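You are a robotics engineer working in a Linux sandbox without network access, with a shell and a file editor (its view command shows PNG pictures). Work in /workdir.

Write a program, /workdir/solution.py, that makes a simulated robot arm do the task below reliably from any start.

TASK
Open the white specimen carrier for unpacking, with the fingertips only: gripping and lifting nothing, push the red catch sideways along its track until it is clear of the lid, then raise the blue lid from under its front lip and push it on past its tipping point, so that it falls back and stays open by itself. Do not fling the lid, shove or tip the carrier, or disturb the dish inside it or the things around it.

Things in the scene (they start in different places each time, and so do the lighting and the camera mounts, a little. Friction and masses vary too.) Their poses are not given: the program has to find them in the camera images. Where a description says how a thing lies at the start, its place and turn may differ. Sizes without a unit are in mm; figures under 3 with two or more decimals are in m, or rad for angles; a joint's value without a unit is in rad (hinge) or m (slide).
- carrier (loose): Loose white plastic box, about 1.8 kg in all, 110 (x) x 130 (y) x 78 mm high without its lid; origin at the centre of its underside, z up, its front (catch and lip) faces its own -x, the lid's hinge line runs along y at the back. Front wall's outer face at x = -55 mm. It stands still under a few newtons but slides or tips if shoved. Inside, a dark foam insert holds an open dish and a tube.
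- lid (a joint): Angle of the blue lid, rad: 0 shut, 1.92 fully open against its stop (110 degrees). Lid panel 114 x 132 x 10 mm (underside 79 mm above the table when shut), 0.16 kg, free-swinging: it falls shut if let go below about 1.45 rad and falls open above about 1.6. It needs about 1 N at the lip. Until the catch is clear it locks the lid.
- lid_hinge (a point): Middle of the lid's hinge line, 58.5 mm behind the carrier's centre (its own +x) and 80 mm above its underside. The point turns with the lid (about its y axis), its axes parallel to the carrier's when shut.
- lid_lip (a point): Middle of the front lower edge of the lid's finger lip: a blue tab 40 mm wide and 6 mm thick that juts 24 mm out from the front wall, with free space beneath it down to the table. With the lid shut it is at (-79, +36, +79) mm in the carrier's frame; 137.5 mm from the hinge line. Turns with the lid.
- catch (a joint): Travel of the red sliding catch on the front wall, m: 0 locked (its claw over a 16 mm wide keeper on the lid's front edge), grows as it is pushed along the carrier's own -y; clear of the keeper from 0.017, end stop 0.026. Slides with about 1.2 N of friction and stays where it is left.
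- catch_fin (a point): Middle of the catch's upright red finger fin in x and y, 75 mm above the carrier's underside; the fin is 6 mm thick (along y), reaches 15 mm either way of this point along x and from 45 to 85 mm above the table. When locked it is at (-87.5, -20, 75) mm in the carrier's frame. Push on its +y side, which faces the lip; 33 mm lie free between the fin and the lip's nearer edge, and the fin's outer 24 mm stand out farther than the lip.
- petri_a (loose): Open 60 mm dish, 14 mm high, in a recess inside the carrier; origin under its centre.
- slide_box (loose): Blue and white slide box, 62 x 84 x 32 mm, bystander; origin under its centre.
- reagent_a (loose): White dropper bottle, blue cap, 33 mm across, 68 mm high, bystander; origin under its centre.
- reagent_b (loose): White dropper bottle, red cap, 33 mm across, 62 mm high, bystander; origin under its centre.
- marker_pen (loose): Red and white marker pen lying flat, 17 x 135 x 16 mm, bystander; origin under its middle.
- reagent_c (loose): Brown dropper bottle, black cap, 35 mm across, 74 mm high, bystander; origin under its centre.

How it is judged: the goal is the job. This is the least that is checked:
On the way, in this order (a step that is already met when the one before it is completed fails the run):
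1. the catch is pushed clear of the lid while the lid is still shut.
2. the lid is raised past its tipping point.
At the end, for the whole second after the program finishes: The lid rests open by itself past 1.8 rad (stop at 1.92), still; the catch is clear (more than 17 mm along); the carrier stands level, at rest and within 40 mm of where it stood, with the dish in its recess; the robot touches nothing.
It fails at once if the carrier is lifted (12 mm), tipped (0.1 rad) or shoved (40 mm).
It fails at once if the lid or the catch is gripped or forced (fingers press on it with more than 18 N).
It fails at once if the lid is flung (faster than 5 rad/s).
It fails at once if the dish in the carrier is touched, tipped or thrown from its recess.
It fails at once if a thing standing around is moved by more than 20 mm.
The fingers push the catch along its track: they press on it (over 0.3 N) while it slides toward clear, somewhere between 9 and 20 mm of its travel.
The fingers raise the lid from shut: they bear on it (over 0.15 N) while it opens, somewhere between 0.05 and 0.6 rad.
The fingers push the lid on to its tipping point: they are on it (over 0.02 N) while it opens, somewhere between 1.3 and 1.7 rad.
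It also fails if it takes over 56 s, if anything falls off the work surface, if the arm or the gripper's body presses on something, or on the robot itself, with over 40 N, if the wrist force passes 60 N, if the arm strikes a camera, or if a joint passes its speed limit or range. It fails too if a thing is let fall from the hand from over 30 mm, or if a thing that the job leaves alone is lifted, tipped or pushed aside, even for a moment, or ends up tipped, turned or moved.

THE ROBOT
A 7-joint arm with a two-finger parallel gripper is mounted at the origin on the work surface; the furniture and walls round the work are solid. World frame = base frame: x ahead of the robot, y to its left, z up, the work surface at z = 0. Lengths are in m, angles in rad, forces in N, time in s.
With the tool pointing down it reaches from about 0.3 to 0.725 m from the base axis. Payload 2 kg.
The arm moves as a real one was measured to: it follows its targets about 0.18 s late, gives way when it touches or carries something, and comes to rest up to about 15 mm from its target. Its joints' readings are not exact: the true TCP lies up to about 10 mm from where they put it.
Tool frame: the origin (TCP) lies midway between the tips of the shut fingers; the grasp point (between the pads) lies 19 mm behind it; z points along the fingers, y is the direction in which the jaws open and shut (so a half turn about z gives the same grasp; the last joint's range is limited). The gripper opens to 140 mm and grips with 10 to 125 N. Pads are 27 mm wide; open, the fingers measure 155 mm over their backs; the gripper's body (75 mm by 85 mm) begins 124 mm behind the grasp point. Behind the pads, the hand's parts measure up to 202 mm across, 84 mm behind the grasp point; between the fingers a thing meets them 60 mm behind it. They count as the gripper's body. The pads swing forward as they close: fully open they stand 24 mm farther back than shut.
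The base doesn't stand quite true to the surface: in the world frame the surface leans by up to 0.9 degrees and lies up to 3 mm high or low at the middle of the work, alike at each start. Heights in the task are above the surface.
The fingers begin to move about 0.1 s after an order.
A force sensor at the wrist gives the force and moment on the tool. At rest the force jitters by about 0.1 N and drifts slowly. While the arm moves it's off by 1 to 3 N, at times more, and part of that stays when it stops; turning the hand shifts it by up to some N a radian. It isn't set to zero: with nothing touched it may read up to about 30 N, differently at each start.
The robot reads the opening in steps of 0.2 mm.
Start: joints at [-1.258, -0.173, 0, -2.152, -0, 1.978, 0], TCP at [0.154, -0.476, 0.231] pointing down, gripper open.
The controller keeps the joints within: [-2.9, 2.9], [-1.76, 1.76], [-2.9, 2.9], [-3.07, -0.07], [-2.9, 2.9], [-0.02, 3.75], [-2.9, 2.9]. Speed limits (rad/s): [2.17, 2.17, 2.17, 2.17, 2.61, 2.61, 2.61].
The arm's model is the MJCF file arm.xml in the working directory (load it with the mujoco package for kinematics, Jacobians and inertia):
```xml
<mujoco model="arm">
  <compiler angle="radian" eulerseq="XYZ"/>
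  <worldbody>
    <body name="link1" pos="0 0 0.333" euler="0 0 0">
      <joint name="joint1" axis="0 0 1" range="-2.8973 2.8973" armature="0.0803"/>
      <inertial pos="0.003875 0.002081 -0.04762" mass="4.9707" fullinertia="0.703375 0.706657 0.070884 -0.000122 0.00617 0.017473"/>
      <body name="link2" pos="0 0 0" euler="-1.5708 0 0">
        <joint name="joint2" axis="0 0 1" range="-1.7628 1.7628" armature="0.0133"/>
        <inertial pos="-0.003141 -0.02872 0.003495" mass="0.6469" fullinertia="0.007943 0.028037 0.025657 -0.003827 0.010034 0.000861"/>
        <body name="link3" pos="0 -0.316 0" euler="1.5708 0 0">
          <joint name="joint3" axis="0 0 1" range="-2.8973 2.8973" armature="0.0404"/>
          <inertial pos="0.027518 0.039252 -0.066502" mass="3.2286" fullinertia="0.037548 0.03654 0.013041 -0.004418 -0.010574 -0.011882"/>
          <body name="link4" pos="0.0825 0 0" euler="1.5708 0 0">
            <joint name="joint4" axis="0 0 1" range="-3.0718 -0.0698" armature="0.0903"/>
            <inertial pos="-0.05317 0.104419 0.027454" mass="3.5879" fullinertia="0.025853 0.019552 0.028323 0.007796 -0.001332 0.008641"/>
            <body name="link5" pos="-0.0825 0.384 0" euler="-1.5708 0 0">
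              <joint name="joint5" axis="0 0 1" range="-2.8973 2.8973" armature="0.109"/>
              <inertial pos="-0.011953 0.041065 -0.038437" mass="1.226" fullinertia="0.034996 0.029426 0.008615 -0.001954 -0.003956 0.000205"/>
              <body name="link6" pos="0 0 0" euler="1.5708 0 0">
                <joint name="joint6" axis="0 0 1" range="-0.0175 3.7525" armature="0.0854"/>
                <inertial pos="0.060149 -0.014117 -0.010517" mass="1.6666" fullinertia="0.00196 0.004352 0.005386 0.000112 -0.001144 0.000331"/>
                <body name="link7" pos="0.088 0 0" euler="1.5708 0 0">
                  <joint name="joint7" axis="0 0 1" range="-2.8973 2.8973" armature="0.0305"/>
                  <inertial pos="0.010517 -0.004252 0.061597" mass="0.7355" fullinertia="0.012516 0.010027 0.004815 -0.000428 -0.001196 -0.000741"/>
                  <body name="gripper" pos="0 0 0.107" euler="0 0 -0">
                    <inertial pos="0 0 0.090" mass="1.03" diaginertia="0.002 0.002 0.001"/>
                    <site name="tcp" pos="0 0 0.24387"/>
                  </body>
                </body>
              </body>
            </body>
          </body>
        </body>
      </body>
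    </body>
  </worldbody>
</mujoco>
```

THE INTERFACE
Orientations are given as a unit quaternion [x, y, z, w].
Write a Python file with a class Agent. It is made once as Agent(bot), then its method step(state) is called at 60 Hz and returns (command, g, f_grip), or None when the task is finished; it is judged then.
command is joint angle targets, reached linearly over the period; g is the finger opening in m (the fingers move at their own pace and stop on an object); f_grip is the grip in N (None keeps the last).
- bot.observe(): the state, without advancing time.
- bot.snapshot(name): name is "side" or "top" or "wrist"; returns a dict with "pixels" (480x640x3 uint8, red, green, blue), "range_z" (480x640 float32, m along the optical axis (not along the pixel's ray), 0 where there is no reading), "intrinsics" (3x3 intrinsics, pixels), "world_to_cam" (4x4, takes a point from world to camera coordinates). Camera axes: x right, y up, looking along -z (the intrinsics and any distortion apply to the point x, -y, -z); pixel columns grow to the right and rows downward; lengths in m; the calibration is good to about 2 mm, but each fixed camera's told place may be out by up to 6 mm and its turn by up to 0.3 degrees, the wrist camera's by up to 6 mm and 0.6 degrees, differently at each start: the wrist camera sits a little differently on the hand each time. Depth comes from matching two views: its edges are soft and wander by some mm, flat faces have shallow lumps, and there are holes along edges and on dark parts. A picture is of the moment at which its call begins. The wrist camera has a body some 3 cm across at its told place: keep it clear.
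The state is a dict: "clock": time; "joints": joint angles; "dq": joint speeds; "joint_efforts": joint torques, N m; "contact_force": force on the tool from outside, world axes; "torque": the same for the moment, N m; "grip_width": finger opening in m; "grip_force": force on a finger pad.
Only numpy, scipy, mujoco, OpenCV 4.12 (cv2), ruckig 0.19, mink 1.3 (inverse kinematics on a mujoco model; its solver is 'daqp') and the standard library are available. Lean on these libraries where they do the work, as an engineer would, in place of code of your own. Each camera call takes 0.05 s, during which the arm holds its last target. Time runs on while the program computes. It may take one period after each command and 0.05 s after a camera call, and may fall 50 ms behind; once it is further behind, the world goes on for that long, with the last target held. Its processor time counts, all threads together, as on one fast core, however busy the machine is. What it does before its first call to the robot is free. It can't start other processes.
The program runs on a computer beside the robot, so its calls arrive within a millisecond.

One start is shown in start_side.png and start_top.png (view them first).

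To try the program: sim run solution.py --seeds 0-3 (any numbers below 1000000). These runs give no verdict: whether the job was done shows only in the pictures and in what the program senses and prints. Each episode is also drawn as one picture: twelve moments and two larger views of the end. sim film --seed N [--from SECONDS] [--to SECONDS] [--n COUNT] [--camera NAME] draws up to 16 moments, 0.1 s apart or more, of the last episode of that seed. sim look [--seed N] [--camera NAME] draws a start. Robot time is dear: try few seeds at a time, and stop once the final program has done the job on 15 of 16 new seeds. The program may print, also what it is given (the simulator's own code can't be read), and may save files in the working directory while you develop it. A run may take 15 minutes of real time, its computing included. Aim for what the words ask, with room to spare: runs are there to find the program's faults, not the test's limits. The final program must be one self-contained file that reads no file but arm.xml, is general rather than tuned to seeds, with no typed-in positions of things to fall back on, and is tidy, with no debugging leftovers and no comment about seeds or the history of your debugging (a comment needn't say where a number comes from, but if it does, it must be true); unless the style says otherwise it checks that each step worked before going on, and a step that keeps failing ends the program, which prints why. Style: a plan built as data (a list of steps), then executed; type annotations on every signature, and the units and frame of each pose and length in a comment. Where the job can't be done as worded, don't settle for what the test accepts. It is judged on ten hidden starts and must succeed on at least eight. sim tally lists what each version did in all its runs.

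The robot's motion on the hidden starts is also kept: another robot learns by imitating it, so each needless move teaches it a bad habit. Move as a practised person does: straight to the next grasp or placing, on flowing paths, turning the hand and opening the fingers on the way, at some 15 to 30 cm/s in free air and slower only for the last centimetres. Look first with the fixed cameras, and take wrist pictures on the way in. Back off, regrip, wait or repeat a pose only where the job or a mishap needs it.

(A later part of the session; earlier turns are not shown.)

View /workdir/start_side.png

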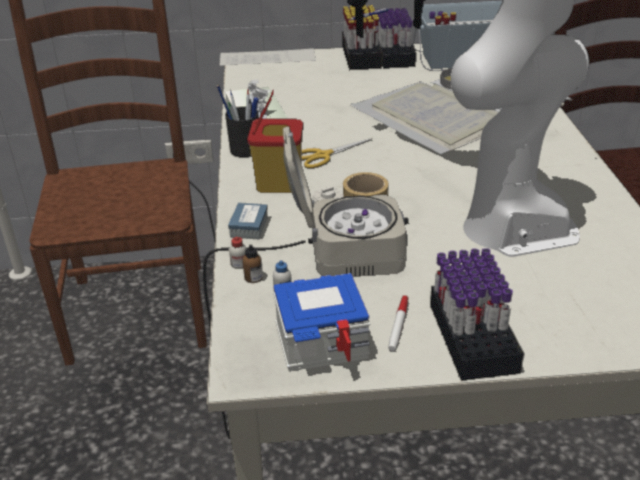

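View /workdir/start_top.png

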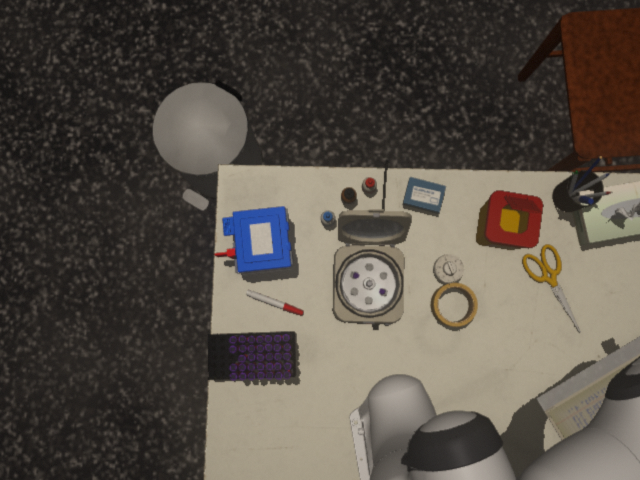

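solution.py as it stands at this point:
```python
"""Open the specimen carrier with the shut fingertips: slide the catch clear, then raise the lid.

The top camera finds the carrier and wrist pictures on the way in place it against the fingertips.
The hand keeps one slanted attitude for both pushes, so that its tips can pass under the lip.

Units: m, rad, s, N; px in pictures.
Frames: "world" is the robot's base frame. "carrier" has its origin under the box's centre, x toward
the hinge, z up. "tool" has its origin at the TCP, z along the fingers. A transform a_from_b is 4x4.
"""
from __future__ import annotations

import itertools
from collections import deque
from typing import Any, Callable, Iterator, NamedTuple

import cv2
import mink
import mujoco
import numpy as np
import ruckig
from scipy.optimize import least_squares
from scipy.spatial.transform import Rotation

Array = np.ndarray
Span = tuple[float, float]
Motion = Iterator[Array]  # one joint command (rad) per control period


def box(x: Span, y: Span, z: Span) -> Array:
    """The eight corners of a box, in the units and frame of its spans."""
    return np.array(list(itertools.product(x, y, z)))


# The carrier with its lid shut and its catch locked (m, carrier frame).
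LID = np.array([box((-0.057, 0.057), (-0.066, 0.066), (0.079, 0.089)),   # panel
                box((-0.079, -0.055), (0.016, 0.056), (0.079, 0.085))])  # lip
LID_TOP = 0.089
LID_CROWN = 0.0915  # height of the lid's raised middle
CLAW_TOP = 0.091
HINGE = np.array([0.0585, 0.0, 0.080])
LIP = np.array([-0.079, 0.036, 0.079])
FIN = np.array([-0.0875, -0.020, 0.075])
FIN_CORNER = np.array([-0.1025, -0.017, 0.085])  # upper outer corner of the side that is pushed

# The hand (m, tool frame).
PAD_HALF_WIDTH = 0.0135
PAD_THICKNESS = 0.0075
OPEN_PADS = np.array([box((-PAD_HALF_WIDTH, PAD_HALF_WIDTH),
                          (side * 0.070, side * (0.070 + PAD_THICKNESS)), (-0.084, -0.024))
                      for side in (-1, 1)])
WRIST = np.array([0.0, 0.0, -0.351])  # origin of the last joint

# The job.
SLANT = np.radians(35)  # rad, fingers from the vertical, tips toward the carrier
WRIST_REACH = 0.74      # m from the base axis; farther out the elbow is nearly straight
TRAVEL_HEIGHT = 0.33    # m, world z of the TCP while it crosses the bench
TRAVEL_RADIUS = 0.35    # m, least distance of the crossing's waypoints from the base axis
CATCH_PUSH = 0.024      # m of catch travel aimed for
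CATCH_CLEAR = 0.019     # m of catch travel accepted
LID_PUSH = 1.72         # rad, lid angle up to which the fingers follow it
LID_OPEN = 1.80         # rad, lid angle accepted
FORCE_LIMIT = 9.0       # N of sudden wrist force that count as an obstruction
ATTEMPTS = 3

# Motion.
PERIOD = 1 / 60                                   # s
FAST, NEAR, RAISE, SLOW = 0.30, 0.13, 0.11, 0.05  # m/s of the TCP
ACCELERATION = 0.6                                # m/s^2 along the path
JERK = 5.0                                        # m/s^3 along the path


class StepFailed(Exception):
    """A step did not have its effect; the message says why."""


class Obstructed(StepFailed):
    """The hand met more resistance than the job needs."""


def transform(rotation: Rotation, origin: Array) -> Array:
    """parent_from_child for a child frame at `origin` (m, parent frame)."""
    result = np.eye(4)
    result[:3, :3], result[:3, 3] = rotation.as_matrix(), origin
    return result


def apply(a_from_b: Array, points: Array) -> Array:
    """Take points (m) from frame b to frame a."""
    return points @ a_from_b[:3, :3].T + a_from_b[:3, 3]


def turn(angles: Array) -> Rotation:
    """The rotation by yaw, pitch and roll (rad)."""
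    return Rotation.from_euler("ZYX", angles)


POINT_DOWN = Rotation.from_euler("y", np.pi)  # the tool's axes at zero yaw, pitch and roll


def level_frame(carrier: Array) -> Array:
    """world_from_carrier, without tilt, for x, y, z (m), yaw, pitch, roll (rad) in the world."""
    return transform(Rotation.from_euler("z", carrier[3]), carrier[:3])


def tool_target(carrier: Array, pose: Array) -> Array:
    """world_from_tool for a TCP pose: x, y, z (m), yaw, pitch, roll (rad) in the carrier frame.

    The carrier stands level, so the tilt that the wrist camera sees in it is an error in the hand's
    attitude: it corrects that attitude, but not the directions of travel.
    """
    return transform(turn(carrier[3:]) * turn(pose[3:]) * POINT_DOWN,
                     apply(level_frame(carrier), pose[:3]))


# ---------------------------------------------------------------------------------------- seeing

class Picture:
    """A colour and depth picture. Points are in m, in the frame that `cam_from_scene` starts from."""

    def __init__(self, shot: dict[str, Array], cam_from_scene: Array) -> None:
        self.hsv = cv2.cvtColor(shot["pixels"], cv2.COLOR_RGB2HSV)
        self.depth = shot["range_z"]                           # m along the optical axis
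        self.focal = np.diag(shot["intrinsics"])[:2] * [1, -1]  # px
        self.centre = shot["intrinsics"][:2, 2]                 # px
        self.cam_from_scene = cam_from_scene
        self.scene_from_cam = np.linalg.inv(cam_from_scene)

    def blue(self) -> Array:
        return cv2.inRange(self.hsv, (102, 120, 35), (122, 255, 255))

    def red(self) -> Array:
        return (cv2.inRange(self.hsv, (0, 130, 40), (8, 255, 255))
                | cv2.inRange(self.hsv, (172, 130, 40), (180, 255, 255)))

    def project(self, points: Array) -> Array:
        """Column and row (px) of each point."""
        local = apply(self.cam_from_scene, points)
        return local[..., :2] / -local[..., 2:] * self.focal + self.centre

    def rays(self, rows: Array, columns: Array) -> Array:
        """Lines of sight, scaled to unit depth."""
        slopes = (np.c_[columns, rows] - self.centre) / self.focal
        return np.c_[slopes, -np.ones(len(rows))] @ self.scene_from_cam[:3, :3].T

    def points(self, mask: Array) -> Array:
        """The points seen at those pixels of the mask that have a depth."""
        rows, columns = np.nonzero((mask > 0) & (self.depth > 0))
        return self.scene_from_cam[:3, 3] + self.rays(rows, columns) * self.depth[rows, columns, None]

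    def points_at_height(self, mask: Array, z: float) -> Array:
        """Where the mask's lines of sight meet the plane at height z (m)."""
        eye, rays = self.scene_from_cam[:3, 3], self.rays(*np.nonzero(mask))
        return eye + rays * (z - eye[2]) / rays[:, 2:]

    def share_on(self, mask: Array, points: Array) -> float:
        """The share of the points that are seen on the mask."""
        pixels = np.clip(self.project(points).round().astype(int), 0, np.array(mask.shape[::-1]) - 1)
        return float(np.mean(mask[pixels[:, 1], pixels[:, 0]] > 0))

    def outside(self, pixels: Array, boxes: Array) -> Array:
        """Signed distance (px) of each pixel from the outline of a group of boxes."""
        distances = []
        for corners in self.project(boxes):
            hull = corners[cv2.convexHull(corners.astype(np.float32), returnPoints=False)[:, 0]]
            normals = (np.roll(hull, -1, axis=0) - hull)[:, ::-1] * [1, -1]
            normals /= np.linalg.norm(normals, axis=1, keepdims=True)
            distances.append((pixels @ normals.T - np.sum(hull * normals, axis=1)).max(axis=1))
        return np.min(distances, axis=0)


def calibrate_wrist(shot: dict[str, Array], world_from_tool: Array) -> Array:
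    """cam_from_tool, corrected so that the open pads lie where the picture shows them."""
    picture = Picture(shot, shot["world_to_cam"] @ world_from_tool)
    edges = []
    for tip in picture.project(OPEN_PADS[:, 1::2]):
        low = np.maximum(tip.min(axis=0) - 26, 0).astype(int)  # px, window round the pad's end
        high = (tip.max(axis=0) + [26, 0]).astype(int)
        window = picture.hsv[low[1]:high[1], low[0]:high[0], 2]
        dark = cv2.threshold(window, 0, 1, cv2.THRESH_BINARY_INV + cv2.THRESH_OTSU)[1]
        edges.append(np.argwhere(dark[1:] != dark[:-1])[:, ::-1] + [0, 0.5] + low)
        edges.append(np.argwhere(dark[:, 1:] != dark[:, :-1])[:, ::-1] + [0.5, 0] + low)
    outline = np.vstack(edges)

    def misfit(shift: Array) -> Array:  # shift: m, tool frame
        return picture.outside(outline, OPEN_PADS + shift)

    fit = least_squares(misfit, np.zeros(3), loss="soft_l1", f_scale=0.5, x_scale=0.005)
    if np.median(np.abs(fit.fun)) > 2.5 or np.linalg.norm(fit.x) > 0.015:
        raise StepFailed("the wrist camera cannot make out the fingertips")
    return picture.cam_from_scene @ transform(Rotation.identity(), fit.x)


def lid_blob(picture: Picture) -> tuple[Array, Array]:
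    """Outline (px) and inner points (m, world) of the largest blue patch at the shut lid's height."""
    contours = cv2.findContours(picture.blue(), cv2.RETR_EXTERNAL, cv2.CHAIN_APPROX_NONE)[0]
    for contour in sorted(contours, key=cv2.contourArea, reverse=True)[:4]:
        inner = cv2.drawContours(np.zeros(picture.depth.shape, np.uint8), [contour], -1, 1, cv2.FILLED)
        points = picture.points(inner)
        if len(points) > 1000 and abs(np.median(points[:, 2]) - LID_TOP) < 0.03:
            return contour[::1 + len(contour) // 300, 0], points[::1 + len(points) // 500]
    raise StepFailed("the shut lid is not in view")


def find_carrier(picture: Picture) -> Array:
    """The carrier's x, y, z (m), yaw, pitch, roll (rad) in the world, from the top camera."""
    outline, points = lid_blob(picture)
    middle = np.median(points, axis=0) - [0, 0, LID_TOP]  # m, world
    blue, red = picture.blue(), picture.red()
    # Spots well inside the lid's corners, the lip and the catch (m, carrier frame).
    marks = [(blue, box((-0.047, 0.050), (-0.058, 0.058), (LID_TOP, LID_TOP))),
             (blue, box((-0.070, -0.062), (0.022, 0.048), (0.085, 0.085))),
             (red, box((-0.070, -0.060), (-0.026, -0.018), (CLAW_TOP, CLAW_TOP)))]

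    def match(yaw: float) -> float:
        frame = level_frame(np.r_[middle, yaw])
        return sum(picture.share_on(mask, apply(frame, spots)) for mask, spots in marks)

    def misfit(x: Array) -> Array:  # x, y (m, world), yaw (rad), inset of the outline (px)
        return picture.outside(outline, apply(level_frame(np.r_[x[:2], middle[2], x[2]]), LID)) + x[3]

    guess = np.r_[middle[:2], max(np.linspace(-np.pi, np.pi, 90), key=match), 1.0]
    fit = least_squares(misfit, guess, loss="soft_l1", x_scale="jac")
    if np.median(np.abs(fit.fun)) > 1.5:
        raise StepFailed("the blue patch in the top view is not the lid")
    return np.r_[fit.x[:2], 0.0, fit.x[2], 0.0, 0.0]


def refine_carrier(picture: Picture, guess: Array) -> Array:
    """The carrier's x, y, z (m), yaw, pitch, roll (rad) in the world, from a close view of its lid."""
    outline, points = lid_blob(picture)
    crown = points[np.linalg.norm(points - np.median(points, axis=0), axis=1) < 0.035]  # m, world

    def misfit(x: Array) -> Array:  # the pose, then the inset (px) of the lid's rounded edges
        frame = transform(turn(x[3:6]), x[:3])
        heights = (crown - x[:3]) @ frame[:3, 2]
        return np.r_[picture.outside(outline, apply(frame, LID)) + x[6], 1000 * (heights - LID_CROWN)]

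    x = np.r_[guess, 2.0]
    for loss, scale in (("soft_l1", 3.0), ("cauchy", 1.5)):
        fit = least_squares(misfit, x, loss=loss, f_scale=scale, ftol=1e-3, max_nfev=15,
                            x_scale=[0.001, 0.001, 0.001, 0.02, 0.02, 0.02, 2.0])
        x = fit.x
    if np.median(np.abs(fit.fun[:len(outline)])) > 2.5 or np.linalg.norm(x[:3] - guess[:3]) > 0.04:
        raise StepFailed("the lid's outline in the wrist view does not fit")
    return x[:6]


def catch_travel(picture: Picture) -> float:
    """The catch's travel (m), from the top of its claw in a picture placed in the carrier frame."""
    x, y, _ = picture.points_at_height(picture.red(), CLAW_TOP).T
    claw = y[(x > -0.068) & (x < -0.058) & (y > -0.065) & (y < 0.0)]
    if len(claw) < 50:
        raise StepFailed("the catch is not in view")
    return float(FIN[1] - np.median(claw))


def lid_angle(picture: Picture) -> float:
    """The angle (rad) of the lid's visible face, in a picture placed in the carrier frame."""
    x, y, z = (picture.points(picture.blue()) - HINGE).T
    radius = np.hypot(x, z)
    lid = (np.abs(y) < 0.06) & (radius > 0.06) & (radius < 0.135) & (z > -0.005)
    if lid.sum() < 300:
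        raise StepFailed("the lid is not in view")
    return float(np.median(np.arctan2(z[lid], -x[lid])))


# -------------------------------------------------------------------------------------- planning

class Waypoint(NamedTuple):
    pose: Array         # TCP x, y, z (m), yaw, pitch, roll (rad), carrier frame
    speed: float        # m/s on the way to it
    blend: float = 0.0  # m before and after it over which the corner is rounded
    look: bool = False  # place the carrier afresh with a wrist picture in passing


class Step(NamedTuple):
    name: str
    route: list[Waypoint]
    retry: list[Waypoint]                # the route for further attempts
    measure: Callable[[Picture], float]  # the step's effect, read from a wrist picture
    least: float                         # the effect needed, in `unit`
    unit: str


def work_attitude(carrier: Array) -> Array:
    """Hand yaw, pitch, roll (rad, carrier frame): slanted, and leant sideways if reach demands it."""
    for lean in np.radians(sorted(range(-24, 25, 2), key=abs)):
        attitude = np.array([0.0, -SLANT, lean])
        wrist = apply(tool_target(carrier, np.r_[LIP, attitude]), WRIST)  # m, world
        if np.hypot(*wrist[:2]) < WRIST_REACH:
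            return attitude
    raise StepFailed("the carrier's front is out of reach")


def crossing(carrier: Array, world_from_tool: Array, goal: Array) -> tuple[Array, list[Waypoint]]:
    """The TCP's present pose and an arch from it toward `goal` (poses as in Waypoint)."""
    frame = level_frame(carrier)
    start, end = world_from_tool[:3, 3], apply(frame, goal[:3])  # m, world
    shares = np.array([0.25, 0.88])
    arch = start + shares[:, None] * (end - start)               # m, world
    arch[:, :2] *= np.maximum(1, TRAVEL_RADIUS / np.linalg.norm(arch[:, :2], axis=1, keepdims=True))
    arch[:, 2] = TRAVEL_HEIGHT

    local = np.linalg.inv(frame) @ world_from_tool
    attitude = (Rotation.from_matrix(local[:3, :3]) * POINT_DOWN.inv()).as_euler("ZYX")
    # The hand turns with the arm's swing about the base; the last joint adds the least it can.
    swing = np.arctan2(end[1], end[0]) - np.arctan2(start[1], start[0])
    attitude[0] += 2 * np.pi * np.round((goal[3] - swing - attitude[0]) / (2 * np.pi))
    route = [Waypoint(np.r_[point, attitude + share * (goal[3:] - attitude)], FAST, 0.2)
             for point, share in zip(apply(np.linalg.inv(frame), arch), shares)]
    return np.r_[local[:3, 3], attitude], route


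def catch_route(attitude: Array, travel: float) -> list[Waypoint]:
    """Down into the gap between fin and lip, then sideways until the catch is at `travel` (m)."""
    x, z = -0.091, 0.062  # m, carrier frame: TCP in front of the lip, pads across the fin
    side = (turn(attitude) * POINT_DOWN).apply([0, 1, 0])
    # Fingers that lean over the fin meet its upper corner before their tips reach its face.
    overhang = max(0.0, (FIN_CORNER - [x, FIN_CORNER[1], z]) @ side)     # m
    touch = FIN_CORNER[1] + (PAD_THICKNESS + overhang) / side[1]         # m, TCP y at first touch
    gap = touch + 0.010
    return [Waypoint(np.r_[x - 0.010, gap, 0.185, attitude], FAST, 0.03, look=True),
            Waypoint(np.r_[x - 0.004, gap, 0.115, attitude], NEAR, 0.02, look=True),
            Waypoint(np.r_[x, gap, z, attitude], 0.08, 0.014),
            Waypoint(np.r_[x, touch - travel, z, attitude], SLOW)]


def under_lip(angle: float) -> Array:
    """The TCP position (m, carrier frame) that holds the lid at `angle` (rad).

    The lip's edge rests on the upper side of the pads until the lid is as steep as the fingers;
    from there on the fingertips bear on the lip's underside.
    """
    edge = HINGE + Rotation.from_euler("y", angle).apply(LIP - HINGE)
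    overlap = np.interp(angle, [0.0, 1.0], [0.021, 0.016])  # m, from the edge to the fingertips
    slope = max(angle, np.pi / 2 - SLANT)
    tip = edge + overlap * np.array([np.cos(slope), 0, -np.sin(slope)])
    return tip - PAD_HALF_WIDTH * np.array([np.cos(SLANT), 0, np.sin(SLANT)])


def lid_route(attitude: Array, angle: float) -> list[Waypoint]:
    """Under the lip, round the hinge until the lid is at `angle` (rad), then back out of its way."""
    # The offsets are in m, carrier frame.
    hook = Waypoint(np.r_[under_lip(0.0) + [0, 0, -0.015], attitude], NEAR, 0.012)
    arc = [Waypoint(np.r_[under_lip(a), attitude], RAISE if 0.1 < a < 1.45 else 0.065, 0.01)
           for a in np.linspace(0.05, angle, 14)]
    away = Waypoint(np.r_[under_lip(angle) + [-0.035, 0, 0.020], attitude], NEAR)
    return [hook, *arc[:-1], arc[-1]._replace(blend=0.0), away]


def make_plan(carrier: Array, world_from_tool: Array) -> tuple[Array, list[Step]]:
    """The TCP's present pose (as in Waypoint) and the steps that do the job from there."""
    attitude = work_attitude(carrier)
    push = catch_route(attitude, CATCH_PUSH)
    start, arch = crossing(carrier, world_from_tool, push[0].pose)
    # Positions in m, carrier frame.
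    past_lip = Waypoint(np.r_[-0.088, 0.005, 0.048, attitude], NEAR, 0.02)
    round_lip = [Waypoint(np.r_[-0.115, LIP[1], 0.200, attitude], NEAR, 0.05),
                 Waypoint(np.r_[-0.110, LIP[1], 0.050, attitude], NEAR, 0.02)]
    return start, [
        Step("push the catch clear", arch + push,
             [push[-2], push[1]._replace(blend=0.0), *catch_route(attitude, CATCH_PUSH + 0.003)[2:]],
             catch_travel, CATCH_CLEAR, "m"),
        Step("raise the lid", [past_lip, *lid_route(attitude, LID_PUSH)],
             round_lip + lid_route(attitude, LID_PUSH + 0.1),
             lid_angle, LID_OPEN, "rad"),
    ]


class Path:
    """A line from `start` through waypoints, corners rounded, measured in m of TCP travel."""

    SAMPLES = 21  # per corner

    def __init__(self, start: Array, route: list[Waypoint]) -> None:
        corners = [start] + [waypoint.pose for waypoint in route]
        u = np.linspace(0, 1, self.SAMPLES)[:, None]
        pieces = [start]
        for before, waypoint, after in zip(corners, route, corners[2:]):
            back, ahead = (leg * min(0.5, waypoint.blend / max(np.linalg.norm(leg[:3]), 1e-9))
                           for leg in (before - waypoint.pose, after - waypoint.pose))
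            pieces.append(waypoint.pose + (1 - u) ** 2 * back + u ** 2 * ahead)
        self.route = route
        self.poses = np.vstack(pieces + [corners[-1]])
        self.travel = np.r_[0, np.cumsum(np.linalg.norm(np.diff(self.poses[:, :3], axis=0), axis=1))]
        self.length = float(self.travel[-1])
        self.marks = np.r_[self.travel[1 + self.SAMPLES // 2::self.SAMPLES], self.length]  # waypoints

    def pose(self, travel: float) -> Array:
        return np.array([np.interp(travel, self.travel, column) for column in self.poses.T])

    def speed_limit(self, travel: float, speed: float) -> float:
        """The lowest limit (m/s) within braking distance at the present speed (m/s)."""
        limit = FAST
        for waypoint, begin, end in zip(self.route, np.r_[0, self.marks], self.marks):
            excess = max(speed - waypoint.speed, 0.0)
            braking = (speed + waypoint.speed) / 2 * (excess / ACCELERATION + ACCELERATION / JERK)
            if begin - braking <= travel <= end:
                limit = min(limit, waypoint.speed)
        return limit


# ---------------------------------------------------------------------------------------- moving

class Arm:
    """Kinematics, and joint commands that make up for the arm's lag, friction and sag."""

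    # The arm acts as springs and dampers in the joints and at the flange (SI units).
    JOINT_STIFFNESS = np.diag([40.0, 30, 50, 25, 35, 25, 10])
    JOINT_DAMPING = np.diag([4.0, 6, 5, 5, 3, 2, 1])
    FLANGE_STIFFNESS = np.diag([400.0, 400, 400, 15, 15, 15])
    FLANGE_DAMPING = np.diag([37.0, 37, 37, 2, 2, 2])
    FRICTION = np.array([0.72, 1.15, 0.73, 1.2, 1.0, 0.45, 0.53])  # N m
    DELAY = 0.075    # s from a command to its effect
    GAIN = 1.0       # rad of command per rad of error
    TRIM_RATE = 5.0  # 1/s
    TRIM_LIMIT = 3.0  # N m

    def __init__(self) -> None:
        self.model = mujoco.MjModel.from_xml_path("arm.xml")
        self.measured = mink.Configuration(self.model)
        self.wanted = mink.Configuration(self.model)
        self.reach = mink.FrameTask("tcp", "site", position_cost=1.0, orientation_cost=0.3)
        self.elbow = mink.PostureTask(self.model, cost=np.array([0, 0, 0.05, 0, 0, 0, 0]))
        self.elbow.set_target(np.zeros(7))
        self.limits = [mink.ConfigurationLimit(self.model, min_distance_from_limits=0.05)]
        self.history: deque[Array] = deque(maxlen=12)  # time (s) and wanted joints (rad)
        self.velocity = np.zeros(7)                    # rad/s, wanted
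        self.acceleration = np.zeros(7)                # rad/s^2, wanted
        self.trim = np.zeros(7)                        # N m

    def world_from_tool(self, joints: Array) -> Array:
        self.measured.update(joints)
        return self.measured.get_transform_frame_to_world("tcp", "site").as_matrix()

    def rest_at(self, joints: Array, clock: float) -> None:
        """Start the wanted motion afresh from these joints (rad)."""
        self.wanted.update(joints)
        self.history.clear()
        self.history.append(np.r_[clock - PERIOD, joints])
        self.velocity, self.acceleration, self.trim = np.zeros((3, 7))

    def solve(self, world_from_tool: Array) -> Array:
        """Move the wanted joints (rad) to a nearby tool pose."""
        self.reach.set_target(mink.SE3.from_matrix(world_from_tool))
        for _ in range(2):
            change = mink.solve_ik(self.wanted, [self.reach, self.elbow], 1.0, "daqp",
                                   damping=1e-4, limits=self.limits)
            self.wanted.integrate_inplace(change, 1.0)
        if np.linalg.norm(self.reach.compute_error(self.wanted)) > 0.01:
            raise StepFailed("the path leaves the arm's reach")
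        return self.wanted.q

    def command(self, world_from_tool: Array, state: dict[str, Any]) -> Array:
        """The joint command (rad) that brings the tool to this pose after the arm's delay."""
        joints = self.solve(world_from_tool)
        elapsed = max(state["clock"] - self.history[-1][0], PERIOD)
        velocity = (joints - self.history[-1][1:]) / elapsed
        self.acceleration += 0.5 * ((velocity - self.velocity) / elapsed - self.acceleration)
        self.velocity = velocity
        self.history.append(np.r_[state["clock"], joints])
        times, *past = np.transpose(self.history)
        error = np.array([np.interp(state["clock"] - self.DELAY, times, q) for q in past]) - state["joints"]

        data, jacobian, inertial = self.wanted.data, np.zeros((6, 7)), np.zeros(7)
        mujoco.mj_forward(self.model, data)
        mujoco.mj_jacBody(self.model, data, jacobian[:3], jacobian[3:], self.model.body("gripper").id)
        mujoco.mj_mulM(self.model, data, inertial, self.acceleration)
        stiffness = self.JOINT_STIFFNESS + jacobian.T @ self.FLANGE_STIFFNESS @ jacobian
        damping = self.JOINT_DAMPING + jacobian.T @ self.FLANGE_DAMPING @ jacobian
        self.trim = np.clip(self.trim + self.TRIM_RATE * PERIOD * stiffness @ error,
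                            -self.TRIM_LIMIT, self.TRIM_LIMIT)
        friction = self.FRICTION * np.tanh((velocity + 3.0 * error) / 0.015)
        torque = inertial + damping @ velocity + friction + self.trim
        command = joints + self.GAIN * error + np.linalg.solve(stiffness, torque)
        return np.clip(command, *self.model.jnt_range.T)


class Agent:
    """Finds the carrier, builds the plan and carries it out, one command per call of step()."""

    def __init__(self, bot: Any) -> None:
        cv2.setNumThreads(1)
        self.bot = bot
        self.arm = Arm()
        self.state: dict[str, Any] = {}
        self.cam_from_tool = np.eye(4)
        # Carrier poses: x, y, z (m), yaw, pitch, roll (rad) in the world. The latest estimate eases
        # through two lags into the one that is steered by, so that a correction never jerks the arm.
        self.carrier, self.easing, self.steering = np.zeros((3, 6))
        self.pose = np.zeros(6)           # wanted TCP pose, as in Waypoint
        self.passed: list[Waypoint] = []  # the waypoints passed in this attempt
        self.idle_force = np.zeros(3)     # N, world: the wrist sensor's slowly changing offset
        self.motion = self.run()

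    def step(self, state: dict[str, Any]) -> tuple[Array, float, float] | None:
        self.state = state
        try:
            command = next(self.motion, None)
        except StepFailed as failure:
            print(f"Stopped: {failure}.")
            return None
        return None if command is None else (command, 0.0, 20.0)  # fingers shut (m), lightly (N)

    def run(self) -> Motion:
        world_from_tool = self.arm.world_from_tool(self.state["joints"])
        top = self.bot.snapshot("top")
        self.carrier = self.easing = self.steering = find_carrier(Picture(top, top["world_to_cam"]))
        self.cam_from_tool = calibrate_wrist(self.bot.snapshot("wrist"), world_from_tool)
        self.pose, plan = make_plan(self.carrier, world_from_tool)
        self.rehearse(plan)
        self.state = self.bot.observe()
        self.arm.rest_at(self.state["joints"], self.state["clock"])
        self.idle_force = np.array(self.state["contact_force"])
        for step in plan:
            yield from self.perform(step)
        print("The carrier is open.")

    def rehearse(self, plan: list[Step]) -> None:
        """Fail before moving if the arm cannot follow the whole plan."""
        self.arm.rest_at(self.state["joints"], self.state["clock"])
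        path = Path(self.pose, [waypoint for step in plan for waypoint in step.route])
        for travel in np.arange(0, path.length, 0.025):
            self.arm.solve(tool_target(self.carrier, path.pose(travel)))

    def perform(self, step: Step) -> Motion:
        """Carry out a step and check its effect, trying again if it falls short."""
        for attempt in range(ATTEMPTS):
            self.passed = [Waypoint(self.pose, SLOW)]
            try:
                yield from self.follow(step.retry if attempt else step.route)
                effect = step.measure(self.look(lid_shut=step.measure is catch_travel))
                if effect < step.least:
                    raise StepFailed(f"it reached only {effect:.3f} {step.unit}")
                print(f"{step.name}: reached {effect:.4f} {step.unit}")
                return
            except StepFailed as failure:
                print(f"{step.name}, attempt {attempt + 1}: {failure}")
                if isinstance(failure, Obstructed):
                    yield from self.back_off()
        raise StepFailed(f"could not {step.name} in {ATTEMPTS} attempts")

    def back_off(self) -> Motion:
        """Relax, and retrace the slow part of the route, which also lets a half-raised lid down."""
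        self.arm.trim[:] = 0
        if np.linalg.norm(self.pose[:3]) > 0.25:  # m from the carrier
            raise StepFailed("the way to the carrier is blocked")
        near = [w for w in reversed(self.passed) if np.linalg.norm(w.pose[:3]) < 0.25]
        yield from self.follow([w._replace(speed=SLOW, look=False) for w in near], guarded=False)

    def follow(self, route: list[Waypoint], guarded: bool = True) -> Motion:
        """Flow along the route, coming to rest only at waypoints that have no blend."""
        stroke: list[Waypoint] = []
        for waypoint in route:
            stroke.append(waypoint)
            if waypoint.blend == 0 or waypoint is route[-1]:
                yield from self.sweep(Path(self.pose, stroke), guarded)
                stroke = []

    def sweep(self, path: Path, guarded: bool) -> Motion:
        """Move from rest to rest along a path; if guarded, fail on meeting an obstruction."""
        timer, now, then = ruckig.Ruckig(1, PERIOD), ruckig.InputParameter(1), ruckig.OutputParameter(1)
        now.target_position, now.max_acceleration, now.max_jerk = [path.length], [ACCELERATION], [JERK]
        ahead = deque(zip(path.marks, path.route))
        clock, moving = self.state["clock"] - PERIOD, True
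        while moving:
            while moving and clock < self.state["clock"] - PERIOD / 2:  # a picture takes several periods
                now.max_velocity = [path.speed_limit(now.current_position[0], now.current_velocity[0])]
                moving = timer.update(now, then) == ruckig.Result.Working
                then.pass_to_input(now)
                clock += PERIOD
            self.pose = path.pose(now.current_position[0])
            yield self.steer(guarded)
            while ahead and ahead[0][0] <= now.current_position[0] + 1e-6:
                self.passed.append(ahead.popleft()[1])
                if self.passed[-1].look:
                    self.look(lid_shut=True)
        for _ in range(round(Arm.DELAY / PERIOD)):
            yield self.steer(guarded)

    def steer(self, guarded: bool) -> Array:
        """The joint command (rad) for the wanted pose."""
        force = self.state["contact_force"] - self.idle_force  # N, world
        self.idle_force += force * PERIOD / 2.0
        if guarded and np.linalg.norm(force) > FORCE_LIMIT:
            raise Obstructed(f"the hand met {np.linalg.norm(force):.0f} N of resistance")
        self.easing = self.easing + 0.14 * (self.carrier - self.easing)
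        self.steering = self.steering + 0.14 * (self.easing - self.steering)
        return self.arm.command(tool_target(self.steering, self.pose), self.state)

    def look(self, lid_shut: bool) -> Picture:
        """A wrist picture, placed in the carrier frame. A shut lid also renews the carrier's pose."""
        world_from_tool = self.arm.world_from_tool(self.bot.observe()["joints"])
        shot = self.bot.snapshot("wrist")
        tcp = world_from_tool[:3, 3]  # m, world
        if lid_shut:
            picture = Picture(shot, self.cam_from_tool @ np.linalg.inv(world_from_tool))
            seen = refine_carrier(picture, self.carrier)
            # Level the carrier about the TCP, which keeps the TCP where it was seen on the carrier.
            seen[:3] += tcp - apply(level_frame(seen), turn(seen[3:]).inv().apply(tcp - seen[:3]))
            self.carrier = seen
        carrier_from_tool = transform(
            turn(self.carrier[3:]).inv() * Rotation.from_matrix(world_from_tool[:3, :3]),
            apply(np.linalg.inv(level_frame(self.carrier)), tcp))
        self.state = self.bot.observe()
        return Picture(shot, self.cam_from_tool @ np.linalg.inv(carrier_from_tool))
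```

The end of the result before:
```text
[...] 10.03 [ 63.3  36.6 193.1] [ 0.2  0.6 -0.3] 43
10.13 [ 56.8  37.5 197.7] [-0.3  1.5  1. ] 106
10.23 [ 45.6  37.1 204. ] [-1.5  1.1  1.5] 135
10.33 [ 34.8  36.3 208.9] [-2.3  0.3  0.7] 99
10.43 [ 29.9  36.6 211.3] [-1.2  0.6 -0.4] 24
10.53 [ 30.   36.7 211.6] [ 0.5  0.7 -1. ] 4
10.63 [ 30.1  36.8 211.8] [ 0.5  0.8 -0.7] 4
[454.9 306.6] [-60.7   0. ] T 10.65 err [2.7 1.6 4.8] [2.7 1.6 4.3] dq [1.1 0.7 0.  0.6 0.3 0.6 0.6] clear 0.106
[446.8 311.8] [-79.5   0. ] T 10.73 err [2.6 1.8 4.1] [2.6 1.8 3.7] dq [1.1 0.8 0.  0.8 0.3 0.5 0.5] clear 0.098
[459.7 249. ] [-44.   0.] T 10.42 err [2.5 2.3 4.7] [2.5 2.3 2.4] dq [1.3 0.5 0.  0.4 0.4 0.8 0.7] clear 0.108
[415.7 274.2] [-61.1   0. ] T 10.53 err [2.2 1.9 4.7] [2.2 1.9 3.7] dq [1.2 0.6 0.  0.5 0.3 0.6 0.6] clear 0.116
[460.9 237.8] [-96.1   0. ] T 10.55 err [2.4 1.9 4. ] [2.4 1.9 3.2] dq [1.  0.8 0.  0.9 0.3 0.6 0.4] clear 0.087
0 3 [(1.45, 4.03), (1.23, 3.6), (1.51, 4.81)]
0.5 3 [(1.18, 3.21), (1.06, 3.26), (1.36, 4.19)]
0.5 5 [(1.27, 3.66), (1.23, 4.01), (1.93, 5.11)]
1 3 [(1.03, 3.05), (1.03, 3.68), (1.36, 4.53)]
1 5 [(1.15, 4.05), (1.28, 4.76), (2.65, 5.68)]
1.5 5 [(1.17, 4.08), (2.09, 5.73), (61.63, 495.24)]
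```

```bash
cd /workdir; python - <<'E'
s=open('solution.py').read()
a=s.index('    def speed_limit(');b=s.index('\n\n# ---',a)
s=s[:a]+'''    def speed_limit(self, travel: float, speed: float) -> float:
        """The lowest limit (m/s) within braking distance at the present speed (m/s)."""
        legs = zip(self.route, np.r_[0, self.marks], self.marks)
        return min((waypoint.speed for waypoint, begin, end in legs
                    if begin - braking_distance(speed, waypoint.speed) <= travel <= end), default=SLOW)

    def timetable(self) -> Iterator[float]:
        """The travel (m) after each control period, from rest to rest."""
        timer, now, then = ruckig.Ruckig(1, PERIOD), ruckig.InputParameter(1), ruckig.OutputParameter(1)
        now.max_acceleration, now.max_jerk = [ACCELERATION], [JERK]
        now.control_interface = ruckig.ControlInterface.Velocity
        travel = speed = 0.0
        while self.length - travel > 1.5 * braking_distance(speed, 0.0) + 0.003:
            now.target_velocity = [self.speed_limit(travel, speed)]
            timer.update(now, then)
            then.pass_to_input(now)
            travel, speed = now.current_position[0], now.current_velocity[0]
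            yield travel
        now.control_interface = ruckig.ControlInterface.Position
        now.target_position, now.target_velocity = [self.length], [0.0]
        now.max_velocity = [max(speed, self.route[-1].speed)]
        while timer.update(now, then) == ruckig.Result.Working:
            then.pass_to_input(now)
            yield now.current_position[0]
        yield self.length
'''+s[b:]
s=s.replace('''class Path:''','''def braking_distance(speed: float, goal: float) -> float:
    """The travel (m) needed to slow from one speed to another (m/s)."""
    return (speed + goal) / 2 * (max(speed - goal, 0.0) / ACCELERATION + ACCELERATION / JERK)


class Path:''')
a=s.index('        timer, now, then',s.index('def sweep'));b=s.index('    def steer(')
s=s[:a]+'''        timetable = [*path.timetable(), *[path.length] * round(Arm.DELAY / PERIOD)]
        ahead = deque(zip(path.marks, path.route))
        begun = self.state["clock"]
        while (tick := round((self.state["clock"] - begun) / PERIOD)) < len(timetable):
            self.pose = path.pose(timetable[tick])
            yield self.steer(guarded)
            while ahead and ahead[0][0] <= timetable[tick]:
                self.passed.append(ahead.popleft()[1])
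                if self.passed[-1].look:
                    self.look(lid_shut=True)

'''+s[b:]
s=s.replace('GAIN = 1.0 ','GAIN = 0.7 ').replace('TRIM_RATE = 5.0','TRIM_RATE = 3.0')
open('solution.py','w').write(s)
E
cat > tail.txt <<'E'

import pickle,time
_A=Agent
class Bw:
    def __init__(s,b):s.b=b;s.p=[]
    def observe(s):return s.b.observe()
    def snapshot(s,n):st=s.b.observe();p=s.b.snapshot(n);s.p.append((n,st,p));return p
class Agent(_A):
    def __init__(s,bot):super().__init__(Bw(bot));s.log=[]
    def look(s,lid_shut):
        t=time.process_time();p=super().look(lid_shut);t=time.process_time()-t
        try:c=catch_travel(p)*1e3
        except StepFailed:c=-99
        print(' look t%.2f cpu%.0f'%(s.state['clock'],t*1e3),(apply(level_frame(s.carrier),FIN)*1e3).round(1),(s.carrier[3:]*1e3).round(),'tcp',((p.scene_from_cam@s.cam_from_tool)[:3,3]*1e3).round(1),'catch %.1f'%c);return p
    def step(s,st):
        o=super().step(st)
        if not s.log:print(' top t%.2f'%s.state['clock'],(apply(level_frame(s.carrier),FIN)*1e3).round(1),(s.carrier*1e3).round())
        if o is None:
            s.bot.snapshot('top');k=int(abs(s.bot.p[0][2]['world_to_cam'][0,3])*1e6)
            print(' log',k,'lean',np.degrees(s.pose[5]).round(),'maxF',max(np.linalg.norm(l[4]) for l in s.log).round(1));pickle.dump((s.log,s.bot.p),open(f'd/run{k}.pk','wb'))
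        else:s.log.append((s.state,o[0],s.pose,s.steering,st['contact_force']-s.idle_force))
        return o
E
sed -i '/for g,t in/,$d' off.py; python off.py | awk '/^\[/{print;next}{printf "%s ",$NF}'; cat solution.py tail.txt > dbg.py; sim run dbg.py --seeds 0-1
```

```text
[436.  272.8] [-95.5   2. ] T 10.42 err [2.6 1.9 3.2] [2.6 1.9 2.3] dq [1.  0.8 0.  0.9 0.3 0.6 0.4] clear 0.089
0 0 2 59 137 197 242 291 300 292 293 301 304 302 299 297 299 301 302 300 297 298 300 301 300 300 301 301 301 300 300 301 300 300 305 269 200 139 116 130 153 150 132 78 49 68 95 102 91 71 33 42 55 59 51 46 44 9 0 0 37 105 152 139 120 103 66 74 76 61 59 100 117 116 117 110 103 106 110 109 114 118 109 104 107 84 56 62 68 68 66 64 63 33 1 0 38 101 142 120 38 44 2 10 [454.9 306.6] [-60.7   0. ] T 10.45 err [2.5 1.8 3.7] [2.5 1.8 2. ] dq [1.1 0.6 0.  0.6 0.3 0.6 0.6] clear 0.106
[446.8 311.8] [-79.5   0. ] T 10.53 err [2.7 1.8 3.1] [2.7 1.7 2.4] dq [1.1 0.8 0.  0.8 0.3 0.5 0.5] clear 0.098
[459.7 249. ] [-44.   0.] T 10.22 err [2.6 1.8 3.9] [2.6 1.8 2.1] dq [1.3 0.5 0.  0.4 0.4 0.8 0.7] clear 0.108
[415.7 274.2] [-61.1   0. ] T 10.33 err [2.4 1.4 3.8] [2.4 1.3 1.7] dq [1.2 0.6 0.  0.5 0.3 0.6 0.6] clear 0.116
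[460.9 237.8] [-96.1   0. ] T 10.33 err [2.4 1.6 3.5] [2.4 1.6 2.2] dq [1.  0.8 0.  0.9 0.3 0.6 0.4] clear 0.087
seed 0: ran (11.77 s)
  peaks (forces smoothed over 0.04 s; joint_speed as a share of its limit): {'wrist_N': 2.9, 'joint_speed': 0.48}
  printed:
     top t0.10 [424.3 361.7  75. ] [  436.   273.     0. -1667.     0.     0.]
     look t3.80 cpu28 [428.4 364.1  76.7] [-1662.     8.    51.] tcp [-91.5  -4.7 189.6] catch 3.4
     look t4.38 cpu30 [429.2 365.2  76.1] [-1659.     4.    47.] tcp [-93.9  -0.4 117.6] catch 3.4
     look t5.83 cpu27 [429.3 365.7  75.4] [-1661.     7.    45.] tcp [-90.8 -31.5  63.7] catch 23.1
    push the catch clear: reached 0.0231 m
     look t10.42 cpu7 [429.3 365.7  75.4] [-1661.     7.    45.] tcp [ 29.4  36.3 213. ] catch -99.0
    raise the lid: reached 1.9084 rad
    The carrier is open.
     log 166189 lean 2.0 maxF 4.1
seed 1: ran (11.8 s)
  peaks (forces smoothed over 0.04 s; joint_speed as a share of its limit): {'wrist_N': 2.96, 'joint_speed': 0.53}
  printed:
     top t0.10 [394.6 373.1  75. ] [  455.   307.     0. -1059.     0.     0.]
     look t3.83 cpu29 [404.1 371.7  77.7] [-1058.   -11.    46.] tcp [-102.6  -12.   187.3] catch 2.2
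     look t4.40 cpu27 [404.2 372.4  77. ] [-1052.   -11.    50.] tcp [-95.3  -0.8 116.9] catch -0.1
     look t5.85 cpu27 [404.4 373.1  76.4] [-1057.    -6.    38.] tcp [-90.4 -33.8  63.1] catch 24.8
    push the catch clear: reached 0.0248 m
     look t10.45 cpu7 [404.4 373.1  76.4] [-1057.    -6.    38.] tcp [ 30.5  35.8 213.1] catch -99.0
    raise the lid: reached 1.9097 rad
    The carrier is open.
     log 156612 lean 0.0 maxF 3.7
seed 0 drawn, picture: /workdir/pics/film_10_0.png
seed 1 drawn, picture: /workdir/pics/film_10_1.png
2 run
```

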